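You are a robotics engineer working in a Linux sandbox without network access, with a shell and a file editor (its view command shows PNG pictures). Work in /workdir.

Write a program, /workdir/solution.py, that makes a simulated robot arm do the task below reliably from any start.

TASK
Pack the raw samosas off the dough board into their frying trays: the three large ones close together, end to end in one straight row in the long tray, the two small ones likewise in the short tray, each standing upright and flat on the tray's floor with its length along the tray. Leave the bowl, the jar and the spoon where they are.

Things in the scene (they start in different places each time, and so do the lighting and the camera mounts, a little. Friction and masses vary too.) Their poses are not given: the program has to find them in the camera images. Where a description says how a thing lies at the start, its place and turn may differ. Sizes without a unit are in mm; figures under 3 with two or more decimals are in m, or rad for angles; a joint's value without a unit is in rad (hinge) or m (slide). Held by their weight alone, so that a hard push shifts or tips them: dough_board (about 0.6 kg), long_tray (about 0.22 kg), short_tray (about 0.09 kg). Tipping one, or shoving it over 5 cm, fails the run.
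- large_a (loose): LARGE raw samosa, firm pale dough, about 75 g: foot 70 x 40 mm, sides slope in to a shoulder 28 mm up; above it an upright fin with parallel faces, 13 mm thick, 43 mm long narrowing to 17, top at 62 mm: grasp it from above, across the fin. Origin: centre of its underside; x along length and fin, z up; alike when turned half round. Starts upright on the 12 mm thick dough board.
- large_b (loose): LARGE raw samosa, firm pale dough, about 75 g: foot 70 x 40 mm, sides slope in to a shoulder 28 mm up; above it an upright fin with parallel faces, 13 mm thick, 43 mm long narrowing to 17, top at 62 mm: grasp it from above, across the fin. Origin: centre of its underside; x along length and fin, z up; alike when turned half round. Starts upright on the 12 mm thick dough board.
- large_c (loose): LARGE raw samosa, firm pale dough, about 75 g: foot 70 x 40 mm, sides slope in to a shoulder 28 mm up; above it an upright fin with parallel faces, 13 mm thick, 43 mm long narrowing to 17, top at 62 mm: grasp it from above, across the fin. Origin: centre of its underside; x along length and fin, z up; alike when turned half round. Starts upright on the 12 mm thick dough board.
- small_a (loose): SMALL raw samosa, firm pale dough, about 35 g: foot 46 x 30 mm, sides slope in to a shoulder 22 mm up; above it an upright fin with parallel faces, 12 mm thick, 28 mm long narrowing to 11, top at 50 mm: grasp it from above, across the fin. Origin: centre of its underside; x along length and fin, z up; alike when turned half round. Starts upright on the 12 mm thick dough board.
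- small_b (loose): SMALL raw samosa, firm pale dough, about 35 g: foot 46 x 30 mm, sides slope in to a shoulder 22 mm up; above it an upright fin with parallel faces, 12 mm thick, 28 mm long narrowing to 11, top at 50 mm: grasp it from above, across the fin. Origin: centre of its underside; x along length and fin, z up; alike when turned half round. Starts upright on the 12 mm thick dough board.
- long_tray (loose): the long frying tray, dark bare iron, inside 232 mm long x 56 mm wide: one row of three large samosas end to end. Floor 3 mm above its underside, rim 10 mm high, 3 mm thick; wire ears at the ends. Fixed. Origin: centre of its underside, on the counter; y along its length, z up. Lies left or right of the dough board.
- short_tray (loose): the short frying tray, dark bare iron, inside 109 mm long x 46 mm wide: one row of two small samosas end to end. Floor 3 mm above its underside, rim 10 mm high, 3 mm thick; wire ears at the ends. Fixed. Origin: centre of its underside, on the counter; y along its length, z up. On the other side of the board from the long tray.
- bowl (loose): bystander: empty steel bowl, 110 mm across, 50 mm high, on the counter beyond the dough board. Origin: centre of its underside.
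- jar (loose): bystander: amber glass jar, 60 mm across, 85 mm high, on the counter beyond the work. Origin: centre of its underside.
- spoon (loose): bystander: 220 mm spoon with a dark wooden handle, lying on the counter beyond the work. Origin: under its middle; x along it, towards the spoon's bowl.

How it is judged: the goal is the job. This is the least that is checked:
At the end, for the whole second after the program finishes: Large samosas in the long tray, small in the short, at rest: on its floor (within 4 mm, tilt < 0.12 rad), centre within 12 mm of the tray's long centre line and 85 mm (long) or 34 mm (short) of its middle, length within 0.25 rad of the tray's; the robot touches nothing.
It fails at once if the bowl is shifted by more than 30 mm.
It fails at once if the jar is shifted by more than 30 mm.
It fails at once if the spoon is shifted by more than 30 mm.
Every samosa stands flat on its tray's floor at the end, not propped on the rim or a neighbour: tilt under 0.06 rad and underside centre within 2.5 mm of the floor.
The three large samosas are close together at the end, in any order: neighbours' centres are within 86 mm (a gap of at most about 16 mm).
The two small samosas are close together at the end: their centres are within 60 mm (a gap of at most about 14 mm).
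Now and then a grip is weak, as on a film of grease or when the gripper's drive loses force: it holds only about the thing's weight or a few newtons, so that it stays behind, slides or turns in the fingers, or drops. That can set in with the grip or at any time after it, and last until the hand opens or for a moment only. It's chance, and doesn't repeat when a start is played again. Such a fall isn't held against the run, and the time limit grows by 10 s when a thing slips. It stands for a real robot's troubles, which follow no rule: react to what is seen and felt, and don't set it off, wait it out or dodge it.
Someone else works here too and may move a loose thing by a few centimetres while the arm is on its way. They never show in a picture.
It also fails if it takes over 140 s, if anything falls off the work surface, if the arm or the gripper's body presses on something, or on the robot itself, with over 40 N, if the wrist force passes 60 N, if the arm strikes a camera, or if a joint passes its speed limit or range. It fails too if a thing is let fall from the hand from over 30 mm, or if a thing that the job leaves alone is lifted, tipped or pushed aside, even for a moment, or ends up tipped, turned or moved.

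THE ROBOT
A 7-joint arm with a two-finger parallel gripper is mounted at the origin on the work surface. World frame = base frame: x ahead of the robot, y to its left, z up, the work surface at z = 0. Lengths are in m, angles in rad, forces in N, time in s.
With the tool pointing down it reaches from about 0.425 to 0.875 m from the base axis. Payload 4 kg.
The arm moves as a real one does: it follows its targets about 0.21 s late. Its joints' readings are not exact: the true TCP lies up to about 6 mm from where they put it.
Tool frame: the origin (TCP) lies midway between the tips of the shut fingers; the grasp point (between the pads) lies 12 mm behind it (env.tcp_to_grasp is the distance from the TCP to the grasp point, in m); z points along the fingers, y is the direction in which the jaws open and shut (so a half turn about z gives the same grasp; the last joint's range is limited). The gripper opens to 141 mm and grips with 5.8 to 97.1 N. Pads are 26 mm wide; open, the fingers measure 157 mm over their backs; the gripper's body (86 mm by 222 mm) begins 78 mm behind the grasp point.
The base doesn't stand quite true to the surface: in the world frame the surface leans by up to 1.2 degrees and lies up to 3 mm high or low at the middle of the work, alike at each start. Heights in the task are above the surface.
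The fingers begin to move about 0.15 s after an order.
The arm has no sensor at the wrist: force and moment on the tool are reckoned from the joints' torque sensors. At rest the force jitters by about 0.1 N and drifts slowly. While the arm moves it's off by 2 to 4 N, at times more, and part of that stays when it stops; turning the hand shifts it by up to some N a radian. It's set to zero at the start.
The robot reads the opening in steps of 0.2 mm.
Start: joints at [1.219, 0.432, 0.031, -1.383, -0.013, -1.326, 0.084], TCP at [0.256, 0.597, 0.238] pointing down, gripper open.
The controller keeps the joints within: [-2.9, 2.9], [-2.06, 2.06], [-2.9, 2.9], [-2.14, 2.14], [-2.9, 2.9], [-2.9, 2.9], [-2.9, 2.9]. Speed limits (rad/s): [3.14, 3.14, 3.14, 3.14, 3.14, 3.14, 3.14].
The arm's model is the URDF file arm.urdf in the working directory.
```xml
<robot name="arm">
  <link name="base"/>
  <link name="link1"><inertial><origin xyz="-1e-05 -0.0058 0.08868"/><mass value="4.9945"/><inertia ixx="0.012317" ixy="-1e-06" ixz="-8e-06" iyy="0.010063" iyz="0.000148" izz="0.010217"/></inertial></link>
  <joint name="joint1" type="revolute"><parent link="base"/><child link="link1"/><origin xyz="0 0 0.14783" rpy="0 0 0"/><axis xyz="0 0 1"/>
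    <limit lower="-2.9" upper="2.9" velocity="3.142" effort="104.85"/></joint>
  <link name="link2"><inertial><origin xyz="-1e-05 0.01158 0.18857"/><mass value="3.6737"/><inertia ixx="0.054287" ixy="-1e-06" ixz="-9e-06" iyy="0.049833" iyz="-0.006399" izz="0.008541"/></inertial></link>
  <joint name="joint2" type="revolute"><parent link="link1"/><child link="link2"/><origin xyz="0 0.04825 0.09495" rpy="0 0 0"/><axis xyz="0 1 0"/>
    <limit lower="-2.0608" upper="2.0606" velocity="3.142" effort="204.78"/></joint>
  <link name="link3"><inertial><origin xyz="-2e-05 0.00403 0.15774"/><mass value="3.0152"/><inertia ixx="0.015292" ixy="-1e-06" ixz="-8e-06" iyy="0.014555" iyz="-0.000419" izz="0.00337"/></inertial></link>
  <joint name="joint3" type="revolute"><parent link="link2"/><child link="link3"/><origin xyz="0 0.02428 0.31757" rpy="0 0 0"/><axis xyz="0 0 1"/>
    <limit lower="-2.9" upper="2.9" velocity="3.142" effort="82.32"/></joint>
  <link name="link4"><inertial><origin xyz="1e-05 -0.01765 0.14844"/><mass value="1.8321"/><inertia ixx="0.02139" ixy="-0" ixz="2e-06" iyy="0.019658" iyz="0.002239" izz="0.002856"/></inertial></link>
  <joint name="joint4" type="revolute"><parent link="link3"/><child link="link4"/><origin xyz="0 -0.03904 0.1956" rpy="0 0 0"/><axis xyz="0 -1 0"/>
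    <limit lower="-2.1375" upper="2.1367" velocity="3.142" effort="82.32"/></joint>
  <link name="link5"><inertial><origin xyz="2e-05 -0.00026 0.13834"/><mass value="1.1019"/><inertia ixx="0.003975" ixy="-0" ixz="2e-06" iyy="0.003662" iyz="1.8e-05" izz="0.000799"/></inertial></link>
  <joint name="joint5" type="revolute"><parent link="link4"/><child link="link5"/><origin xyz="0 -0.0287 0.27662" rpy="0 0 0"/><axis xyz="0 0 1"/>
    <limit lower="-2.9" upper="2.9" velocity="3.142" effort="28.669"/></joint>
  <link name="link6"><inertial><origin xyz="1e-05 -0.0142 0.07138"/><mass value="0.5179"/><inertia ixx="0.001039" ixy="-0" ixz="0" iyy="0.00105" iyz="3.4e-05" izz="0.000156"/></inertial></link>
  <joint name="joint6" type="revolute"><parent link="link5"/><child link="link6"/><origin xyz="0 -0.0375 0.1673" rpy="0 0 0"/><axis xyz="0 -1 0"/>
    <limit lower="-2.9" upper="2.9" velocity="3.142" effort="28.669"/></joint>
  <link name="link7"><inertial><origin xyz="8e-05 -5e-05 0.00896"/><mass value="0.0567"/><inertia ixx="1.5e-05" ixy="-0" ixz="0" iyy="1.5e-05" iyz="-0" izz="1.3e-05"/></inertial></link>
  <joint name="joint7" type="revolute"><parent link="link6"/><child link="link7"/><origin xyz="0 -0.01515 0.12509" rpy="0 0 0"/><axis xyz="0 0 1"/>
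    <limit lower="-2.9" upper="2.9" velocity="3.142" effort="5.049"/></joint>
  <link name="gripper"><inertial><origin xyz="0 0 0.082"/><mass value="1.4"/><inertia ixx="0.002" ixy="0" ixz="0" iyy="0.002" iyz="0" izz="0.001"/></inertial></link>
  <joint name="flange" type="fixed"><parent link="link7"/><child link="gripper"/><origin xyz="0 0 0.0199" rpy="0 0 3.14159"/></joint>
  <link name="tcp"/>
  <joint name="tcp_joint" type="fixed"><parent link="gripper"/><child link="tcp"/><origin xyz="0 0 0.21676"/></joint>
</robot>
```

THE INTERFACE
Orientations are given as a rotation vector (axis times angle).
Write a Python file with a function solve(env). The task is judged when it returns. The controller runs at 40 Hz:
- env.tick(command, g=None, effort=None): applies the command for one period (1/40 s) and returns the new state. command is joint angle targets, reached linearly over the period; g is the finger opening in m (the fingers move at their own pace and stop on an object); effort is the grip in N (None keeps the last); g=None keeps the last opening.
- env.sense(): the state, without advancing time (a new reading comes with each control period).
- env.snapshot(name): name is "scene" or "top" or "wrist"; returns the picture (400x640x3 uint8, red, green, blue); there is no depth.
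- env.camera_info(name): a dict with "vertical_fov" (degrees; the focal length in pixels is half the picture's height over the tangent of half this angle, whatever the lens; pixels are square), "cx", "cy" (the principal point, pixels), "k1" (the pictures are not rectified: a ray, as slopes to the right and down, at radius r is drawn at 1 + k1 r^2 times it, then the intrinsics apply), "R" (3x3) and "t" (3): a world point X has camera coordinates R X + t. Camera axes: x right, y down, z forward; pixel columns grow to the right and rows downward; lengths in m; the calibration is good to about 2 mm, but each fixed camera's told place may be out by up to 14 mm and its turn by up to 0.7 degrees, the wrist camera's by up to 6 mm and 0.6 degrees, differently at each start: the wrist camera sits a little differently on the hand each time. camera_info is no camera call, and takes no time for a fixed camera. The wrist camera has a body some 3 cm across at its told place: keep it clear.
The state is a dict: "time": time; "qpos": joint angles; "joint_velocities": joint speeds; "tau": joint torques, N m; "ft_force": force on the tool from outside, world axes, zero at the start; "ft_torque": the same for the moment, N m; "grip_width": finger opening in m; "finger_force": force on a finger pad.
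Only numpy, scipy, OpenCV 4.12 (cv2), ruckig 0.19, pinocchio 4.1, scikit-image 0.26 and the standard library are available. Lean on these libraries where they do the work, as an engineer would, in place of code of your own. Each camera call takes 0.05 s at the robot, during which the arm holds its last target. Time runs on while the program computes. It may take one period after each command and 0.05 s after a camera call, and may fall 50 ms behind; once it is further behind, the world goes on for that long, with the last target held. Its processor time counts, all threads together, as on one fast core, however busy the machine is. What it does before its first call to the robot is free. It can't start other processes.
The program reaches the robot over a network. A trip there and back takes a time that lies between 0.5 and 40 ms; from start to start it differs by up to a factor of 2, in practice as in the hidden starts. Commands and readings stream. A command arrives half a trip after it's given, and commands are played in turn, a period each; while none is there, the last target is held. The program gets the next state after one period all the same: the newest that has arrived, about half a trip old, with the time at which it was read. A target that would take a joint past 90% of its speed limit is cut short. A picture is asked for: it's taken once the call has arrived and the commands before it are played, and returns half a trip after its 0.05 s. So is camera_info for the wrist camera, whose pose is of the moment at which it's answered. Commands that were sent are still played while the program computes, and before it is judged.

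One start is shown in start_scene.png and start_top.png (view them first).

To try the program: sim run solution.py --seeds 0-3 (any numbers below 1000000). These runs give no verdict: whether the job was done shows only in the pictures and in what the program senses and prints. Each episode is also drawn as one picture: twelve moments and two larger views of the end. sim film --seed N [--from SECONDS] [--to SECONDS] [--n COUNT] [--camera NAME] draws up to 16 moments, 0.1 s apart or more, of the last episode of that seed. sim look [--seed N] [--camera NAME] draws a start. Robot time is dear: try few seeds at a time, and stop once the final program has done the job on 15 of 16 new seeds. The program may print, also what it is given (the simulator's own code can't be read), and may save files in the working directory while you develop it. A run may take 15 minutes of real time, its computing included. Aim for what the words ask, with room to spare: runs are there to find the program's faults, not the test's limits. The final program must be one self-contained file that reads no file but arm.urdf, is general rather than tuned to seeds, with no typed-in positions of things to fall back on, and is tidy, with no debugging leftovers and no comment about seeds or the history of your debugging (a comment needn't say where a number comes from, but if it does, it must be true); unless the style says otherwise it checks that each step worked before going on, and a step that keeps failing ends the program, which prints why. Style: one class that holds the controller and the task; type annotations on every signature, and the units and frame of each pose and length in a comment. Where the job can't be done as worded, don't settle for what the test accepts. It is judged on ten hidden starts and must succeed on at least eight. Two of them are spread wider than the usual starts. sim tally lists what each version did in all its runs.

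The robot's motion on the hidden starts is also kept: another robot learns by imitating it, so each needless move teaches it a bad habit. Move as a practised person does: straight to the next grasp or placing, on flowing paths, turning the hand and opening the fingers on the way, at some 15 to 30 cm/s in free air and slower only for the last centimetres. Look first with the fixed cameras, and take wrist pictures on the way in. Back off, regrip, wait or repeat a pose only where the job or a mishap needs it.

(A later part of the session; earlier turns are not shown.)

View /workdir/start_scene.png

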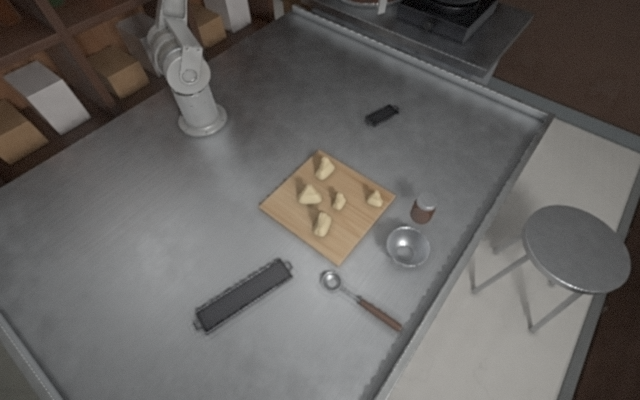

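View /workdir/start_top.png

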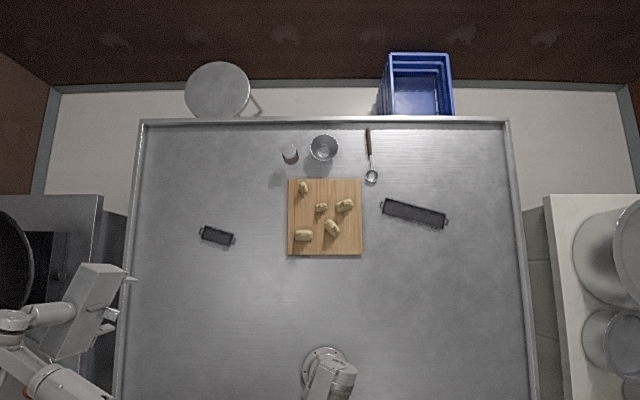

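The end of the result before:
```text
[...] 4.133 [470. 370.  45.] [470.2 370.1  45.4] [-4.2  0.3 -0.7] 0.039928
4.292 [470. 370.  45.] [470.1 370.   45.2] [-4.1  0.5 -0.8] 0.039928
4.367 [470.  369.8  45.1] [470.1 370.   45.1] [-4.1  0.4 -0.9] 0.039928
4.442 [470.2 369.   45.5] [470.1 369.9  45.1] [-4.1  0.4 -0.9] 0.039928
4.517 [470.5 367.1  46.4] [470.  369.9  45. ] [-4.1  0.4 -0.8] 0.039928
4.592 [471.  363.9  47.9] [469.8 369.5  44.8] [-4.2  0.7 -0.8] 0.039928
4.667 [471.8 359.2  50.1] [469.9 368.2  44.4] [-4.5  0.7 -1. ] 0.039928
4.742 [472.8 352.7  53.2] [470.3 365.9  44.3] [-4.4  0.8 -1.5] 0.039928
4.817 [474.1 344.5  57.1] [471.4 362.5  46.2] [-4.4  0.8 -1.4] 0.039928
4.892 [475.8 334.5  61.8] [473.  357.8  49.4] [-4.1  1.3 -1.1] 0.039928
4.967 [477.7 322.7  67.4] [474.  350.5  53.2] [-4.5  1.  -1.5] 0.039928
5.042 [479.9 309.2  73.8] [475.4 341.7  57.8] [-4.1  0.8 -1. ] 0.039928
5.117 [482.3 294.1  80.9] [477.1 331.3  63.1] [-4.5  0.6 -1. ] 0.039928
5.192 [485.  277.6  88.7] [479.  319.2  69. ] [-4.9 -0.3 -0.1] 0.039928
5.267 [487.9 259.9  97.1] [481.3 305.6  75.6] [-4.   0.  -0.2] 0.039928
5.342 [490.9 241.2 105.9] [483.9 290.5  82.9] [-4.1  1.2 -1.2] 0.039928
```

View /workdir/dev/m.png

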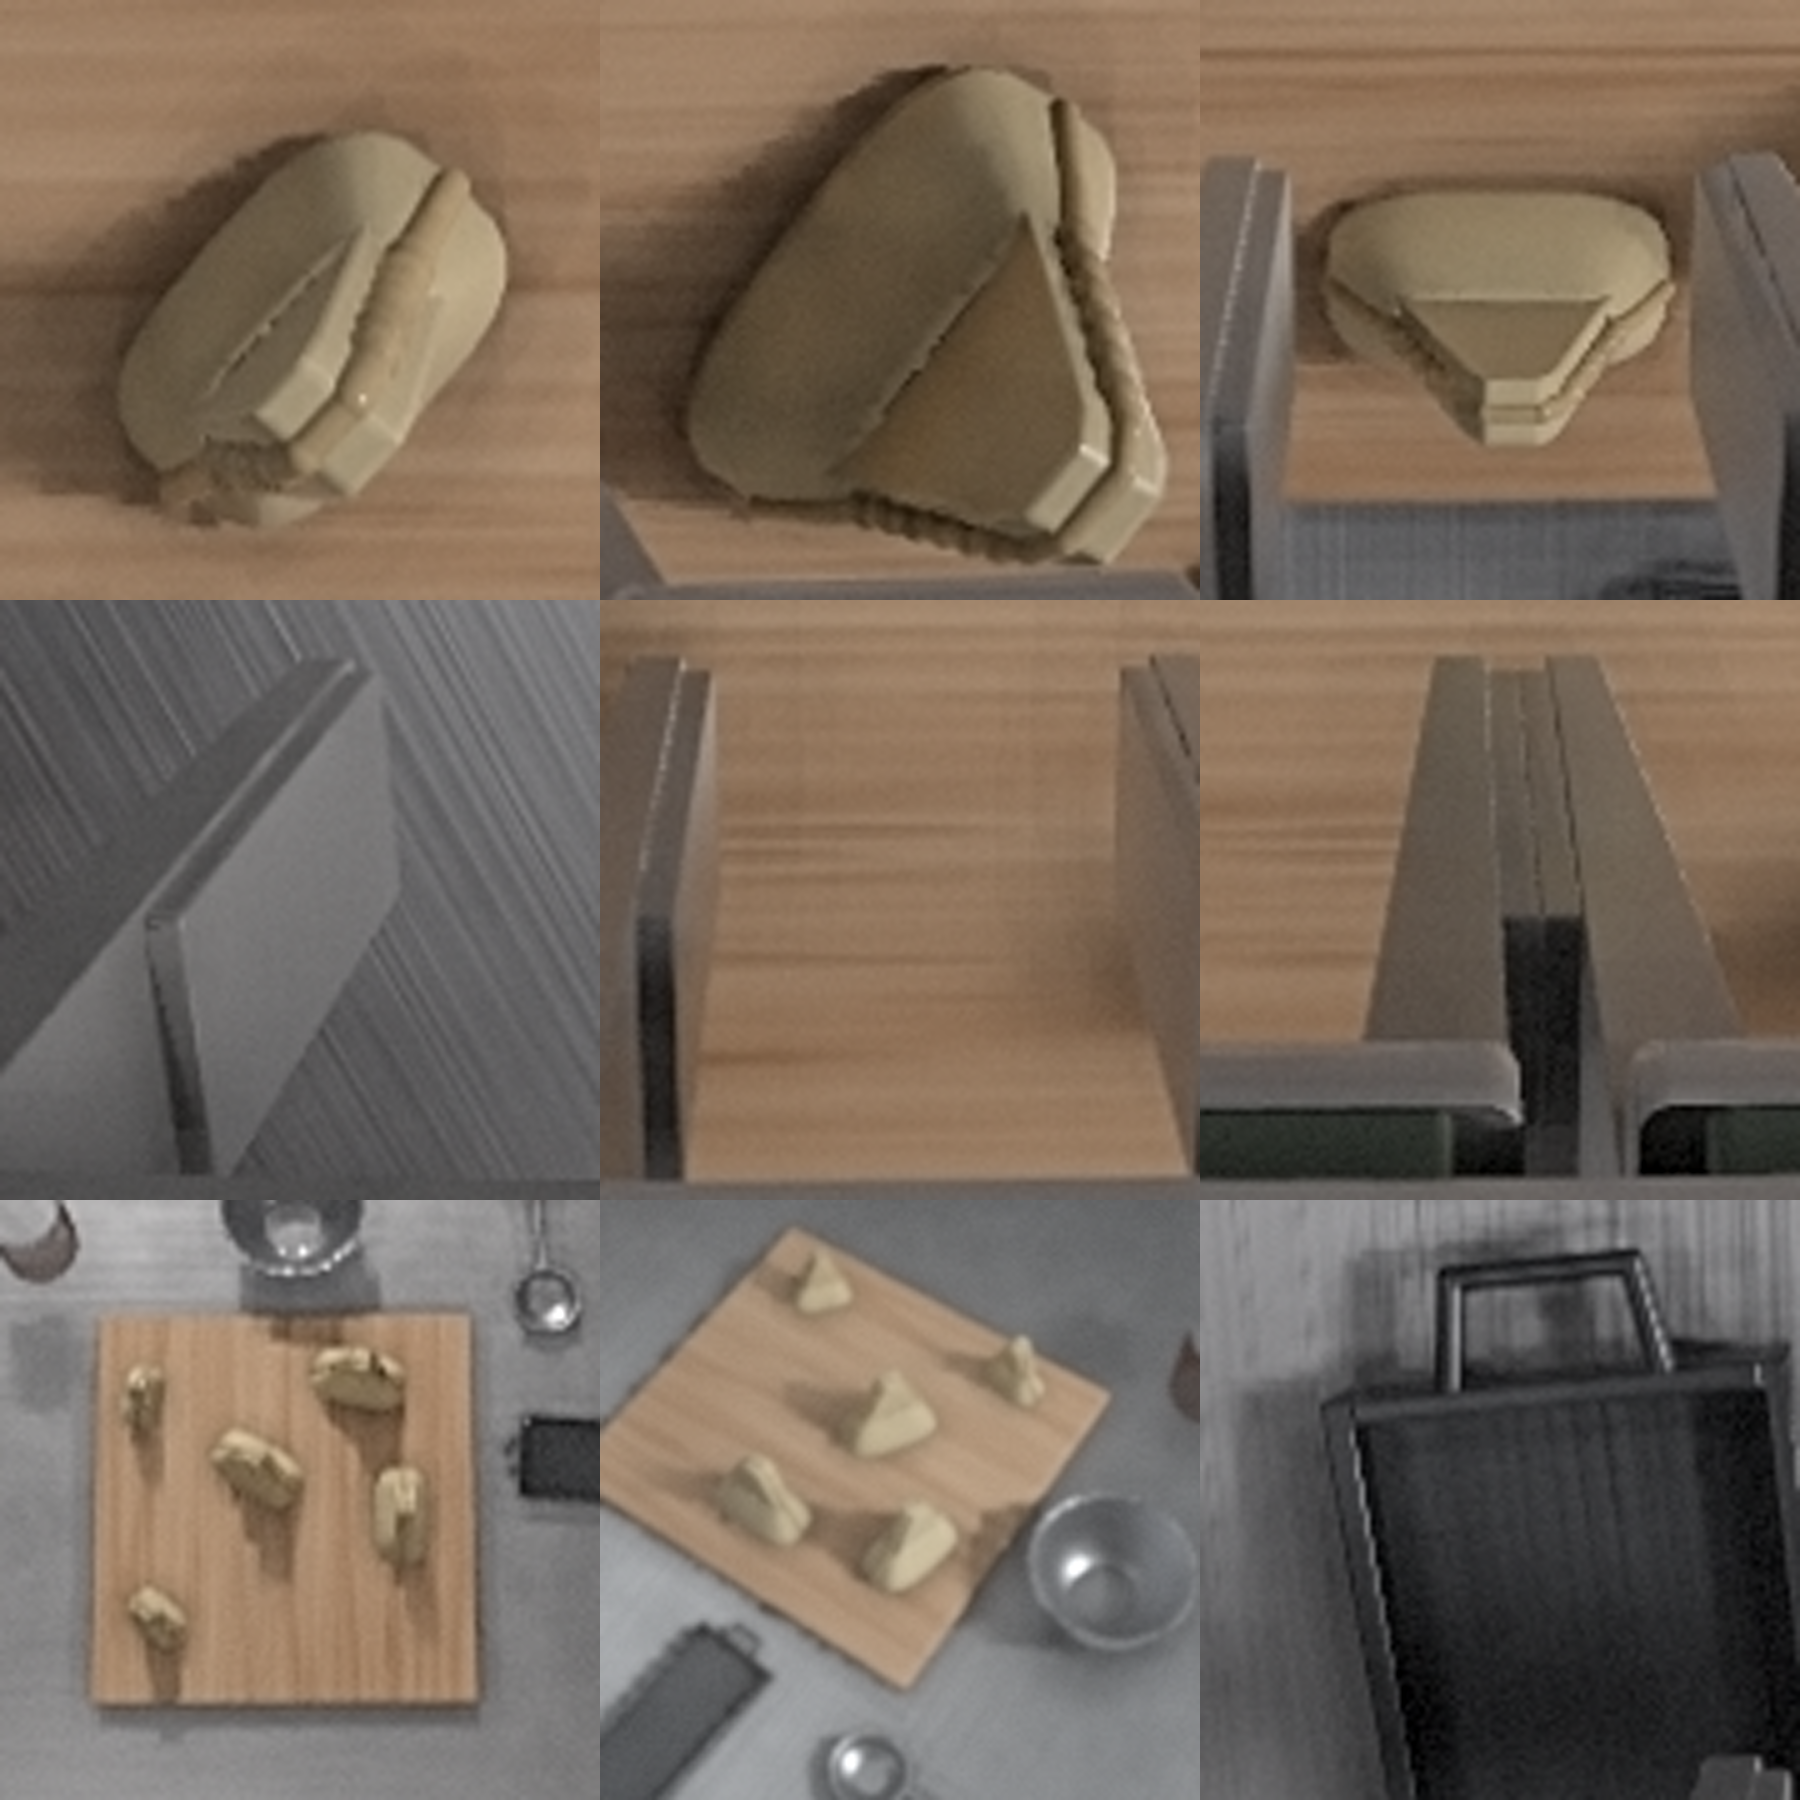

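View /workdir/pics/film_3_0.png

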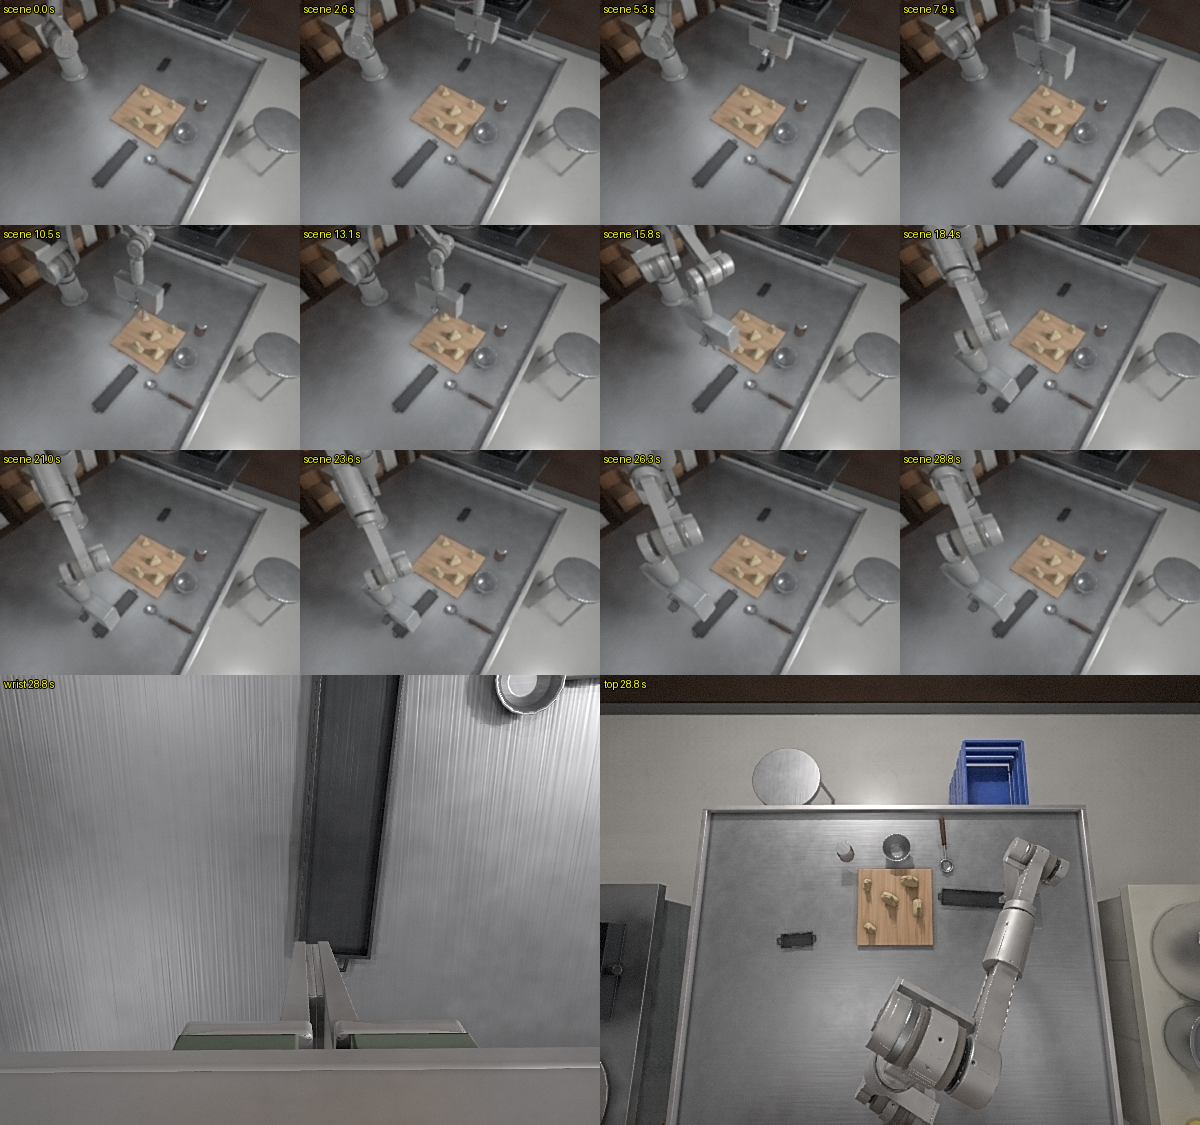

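```bash
cd /workdir; cat > dev/z2.py <<'E'
import pickle,sys,cv2,numpy as np
log,pics=pickle.load(open('dev/p1.pkl','rb'))
w=[p['im'] for p in pics if p['n']=='wrist']
def gr(im):
    L=np.log(cv2.GaussianBlur(im.astype(np.float32),(0,0),.7)+8); g=2*L[...,1]-L[...,0]-L[...,2]; return np.clip(g*400+80,0,255).astype(np.uint8)
def c(im,x,y,W,Hh,k): return cv2.resize(im[y:y+Hh,x:x+W],None,fx=k,fy=k,interpolation=cv2.INTER_NEAREST)
top=[p['im'] for p in pics if p['n']=='top']; sc=[p['im'] for p in pics if p['n']=='scene']
a=np.hstack([c(gr(w[6]),260,100,120,120,5),c(gr(w[5]),420,200,120,120,5),c(gr(w[3]),270,210,120,120,5)])
ts=[cv2.imread(f'pics/look_{i}.png')[:,:,::-1] for i in (1,2,3,4,5,6)]+[top[0],cv2.imread('start_top.png')[:,:,::-1]]
b=np.vstack([np.hstack([c(gr(t),250,140,150,150,3) for t in ts[k:k+4]]) for k in (0,4)])
d=np.hstack([gr(w[3])[:,:600],gr(sc[0])[:,:600],gr(top[0])[:,:600]])
cv2.imwrite('dev/m.png',np.vstack([a,b,d]))
E
python3 dev/z2.py
```

View /workdir/dev/m.png

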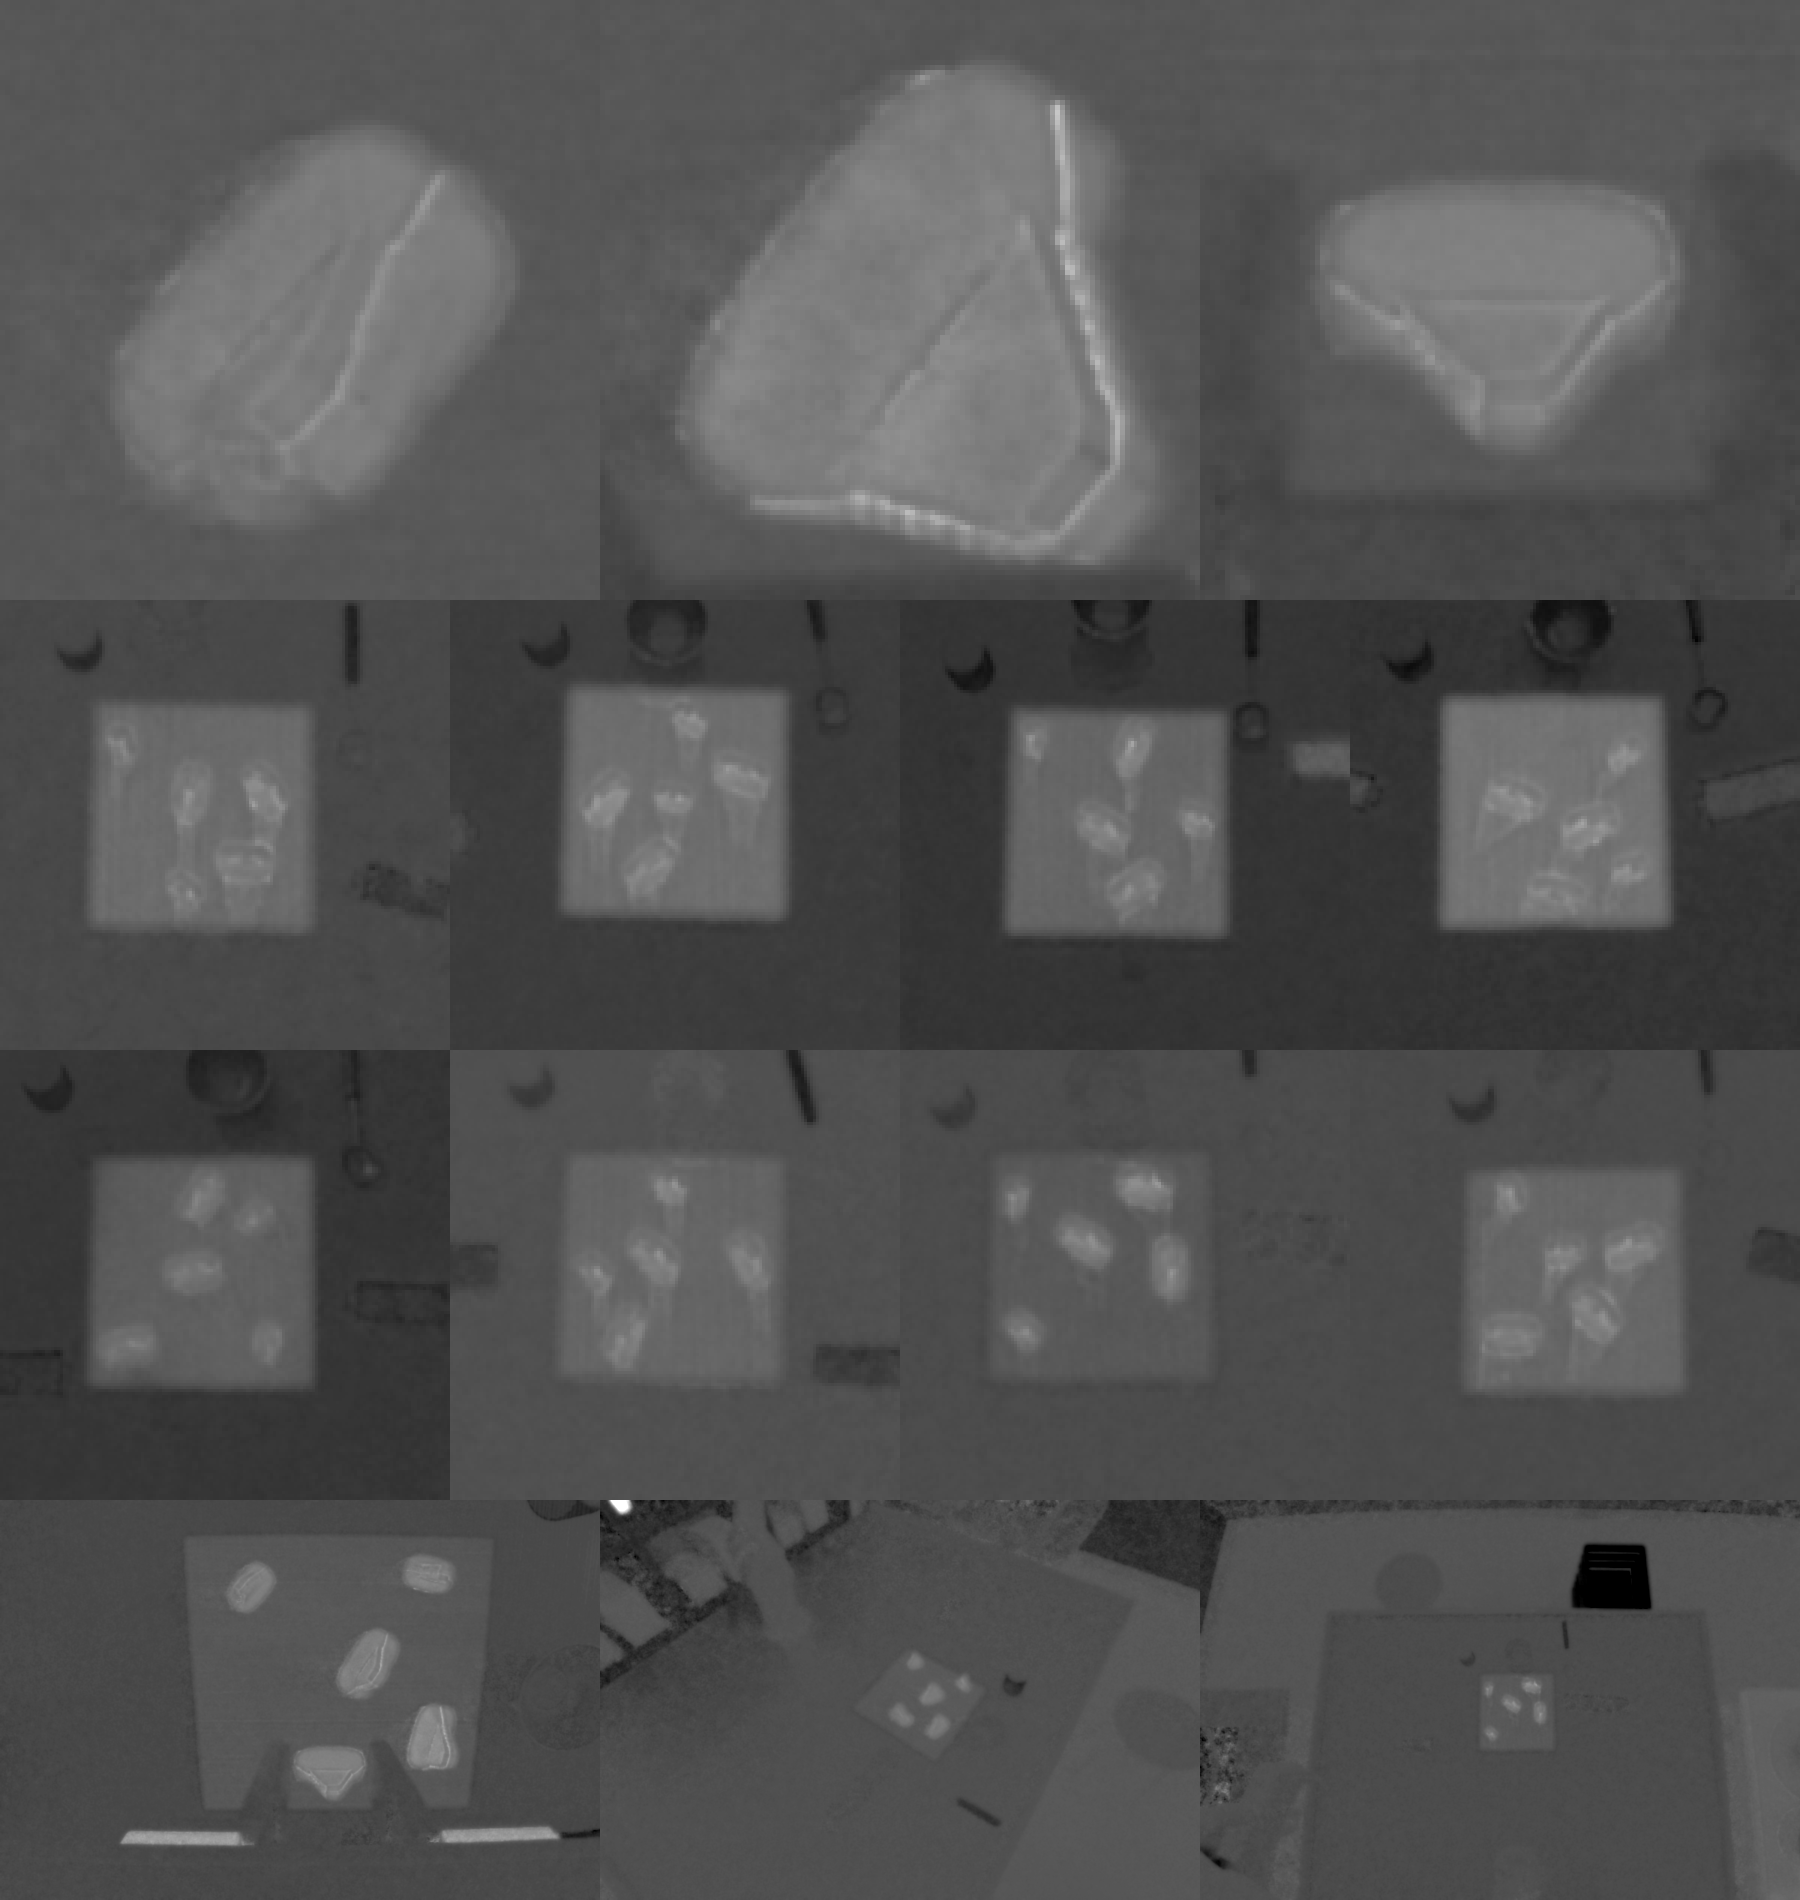

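```bash
cd /workdir; for s in 2 3 4 5 6 7; do sim look --seed $s --camera scene; done; cat > dev/z3.py <<'E'
import pickle,sys,cv2,numpy as np
log,pics=pickle.load(open('dev/p1.pkl','rb'))
w=[p['im'] for p in pics if p['n']=='wrist']
def gr(im,roi):
    f=im.astype(np.float32); r=f[roi].reshape(-1,3); Y=r.mean(1); sat=(r[:,0]-r[:,2])/(Y+5)
    grey=np.median(r[(np.abs(sat)<.15)&(Y>60)&(Y<230)],axis=0); f=f*(grey.mean()/grey); r=r*(grey.mean()/grey)
    wood=np.median(r[(sat>.3)&(Y>60)],axis=0); n=np.cross(wood,np.ones(3)); n/=np.linalg.norm(n); n*=np.sign(n[1])
    D=f@n.astype(np.float32); Yb=cv2.GaussianBlur(f.mean(2),(0,0),1.5); g=cv2.GaussianBlur(D,(0,0),.7)/(Yb+10)
    print(grey,wood.round(),np.percentile(g[roi],99.5))
    return np.clip(g*2000+60,0,255).astype(np.uint8)
def c(im,x,y,W,Hh,k): return cv2.resize(im[y:y+Hh,x:x+W],None,fx=k,fy=k,interpolation=cv2.INTER_NEAREST)
top=[p['im'] for p in pics if p['n']=='top']; sc=[p['im'] for p in pics if p['n']=='scene']
A=np.s_[:330]; B=np.s_[130:290,220:420]
a=np.hstack([c(gr(w[6],A),260,100,120,120,5),c(gr(w[5],A),420,200,120,120,5),c(gr(w[3],A),270,210,120,120,5)])
ts=[cv2.imread(f'pics/look_{i}.png')[:,:,::-1] for i in (1,2,3,4,5,6)]+[top[0],cv2.imread('start_top.png')[:,:,::-1]]
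ts+=[cv2.imread(f'pics/look_{i}.png')[:,:,::-1] for i in range(8,14)]+[sc[0],cv2.imread('start_scene.png')[:,:,::-1]]
b=np.vstack([np.hstack([c(gr(t,B),250,140,150,120,3) for t in ts[k:k+4]]) for k in (0,4,8,12)])
cv2.imwrite('dev/m.png',np.vstack([a,b]))
cv2.imwrite('dev/m2.png',np.vstack([np.hstack([t[:,:,::-1] for t in ts[k:k+3]]) for k in (8,11)]))
E
python3 dev/z3.py
```

View /workdir/dev/m.png

View /workdir/dev/m2.png

```text
picture: /workdir/pics/look_8.png
picture: /workdir/pics/look_9.png
picture: /workdir/pics/look_10.png
picture: /workdir/pics/look_11.png
picture: /workdir/pics/look_12.png
picture: /workdir/pics/look_13.png
[119. 118. 120.] [153. 124.  96.] 0.04781734
[118. 117. 119.] [150. 123.  95.] 0.04297508
[111. 110. 112.] [149. 121.  94.] 0.049781337
[113. 111. 111.] [151. 124.  93.] 0.028413793
[137. 132. 133.] [175. 152. 117.] 0.025466723
[134. 129. 133.] [163. 139. 104.] 0.039717145
[108. 104. 109.] [150. 134.  99.] 0.028425645
[123. 117. 119.] [148. 130. 102.] 0.024593478
[128. 128. 127.] [169. 139. 109.] 0.026484506
[132. 131. 132.] [165. 135. 106.] 0.03826655
[142. 141. 141.] [156. 130. 101.] 0.027647408
[129. 128. 127.] [175. 147. 115.] 0.028410304
[123. 119. 119.] [186. 164. 129.] 0.03164374
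[121. 117. 121.] [183. 160. 124.] 0.035464533
[123. 119. 123.] [182. 164. 127.] 0.025916444
[120. 115. 117.] [164. 145. 115.] 0.031231003
[121. 120. 117.] [178. 150. 122.] 0.028747967
[119. 120. 121.] [169. 142. 116.] 0.03754353
[120. 121. 121.] [160. 136. 108.] 0.028310409
```

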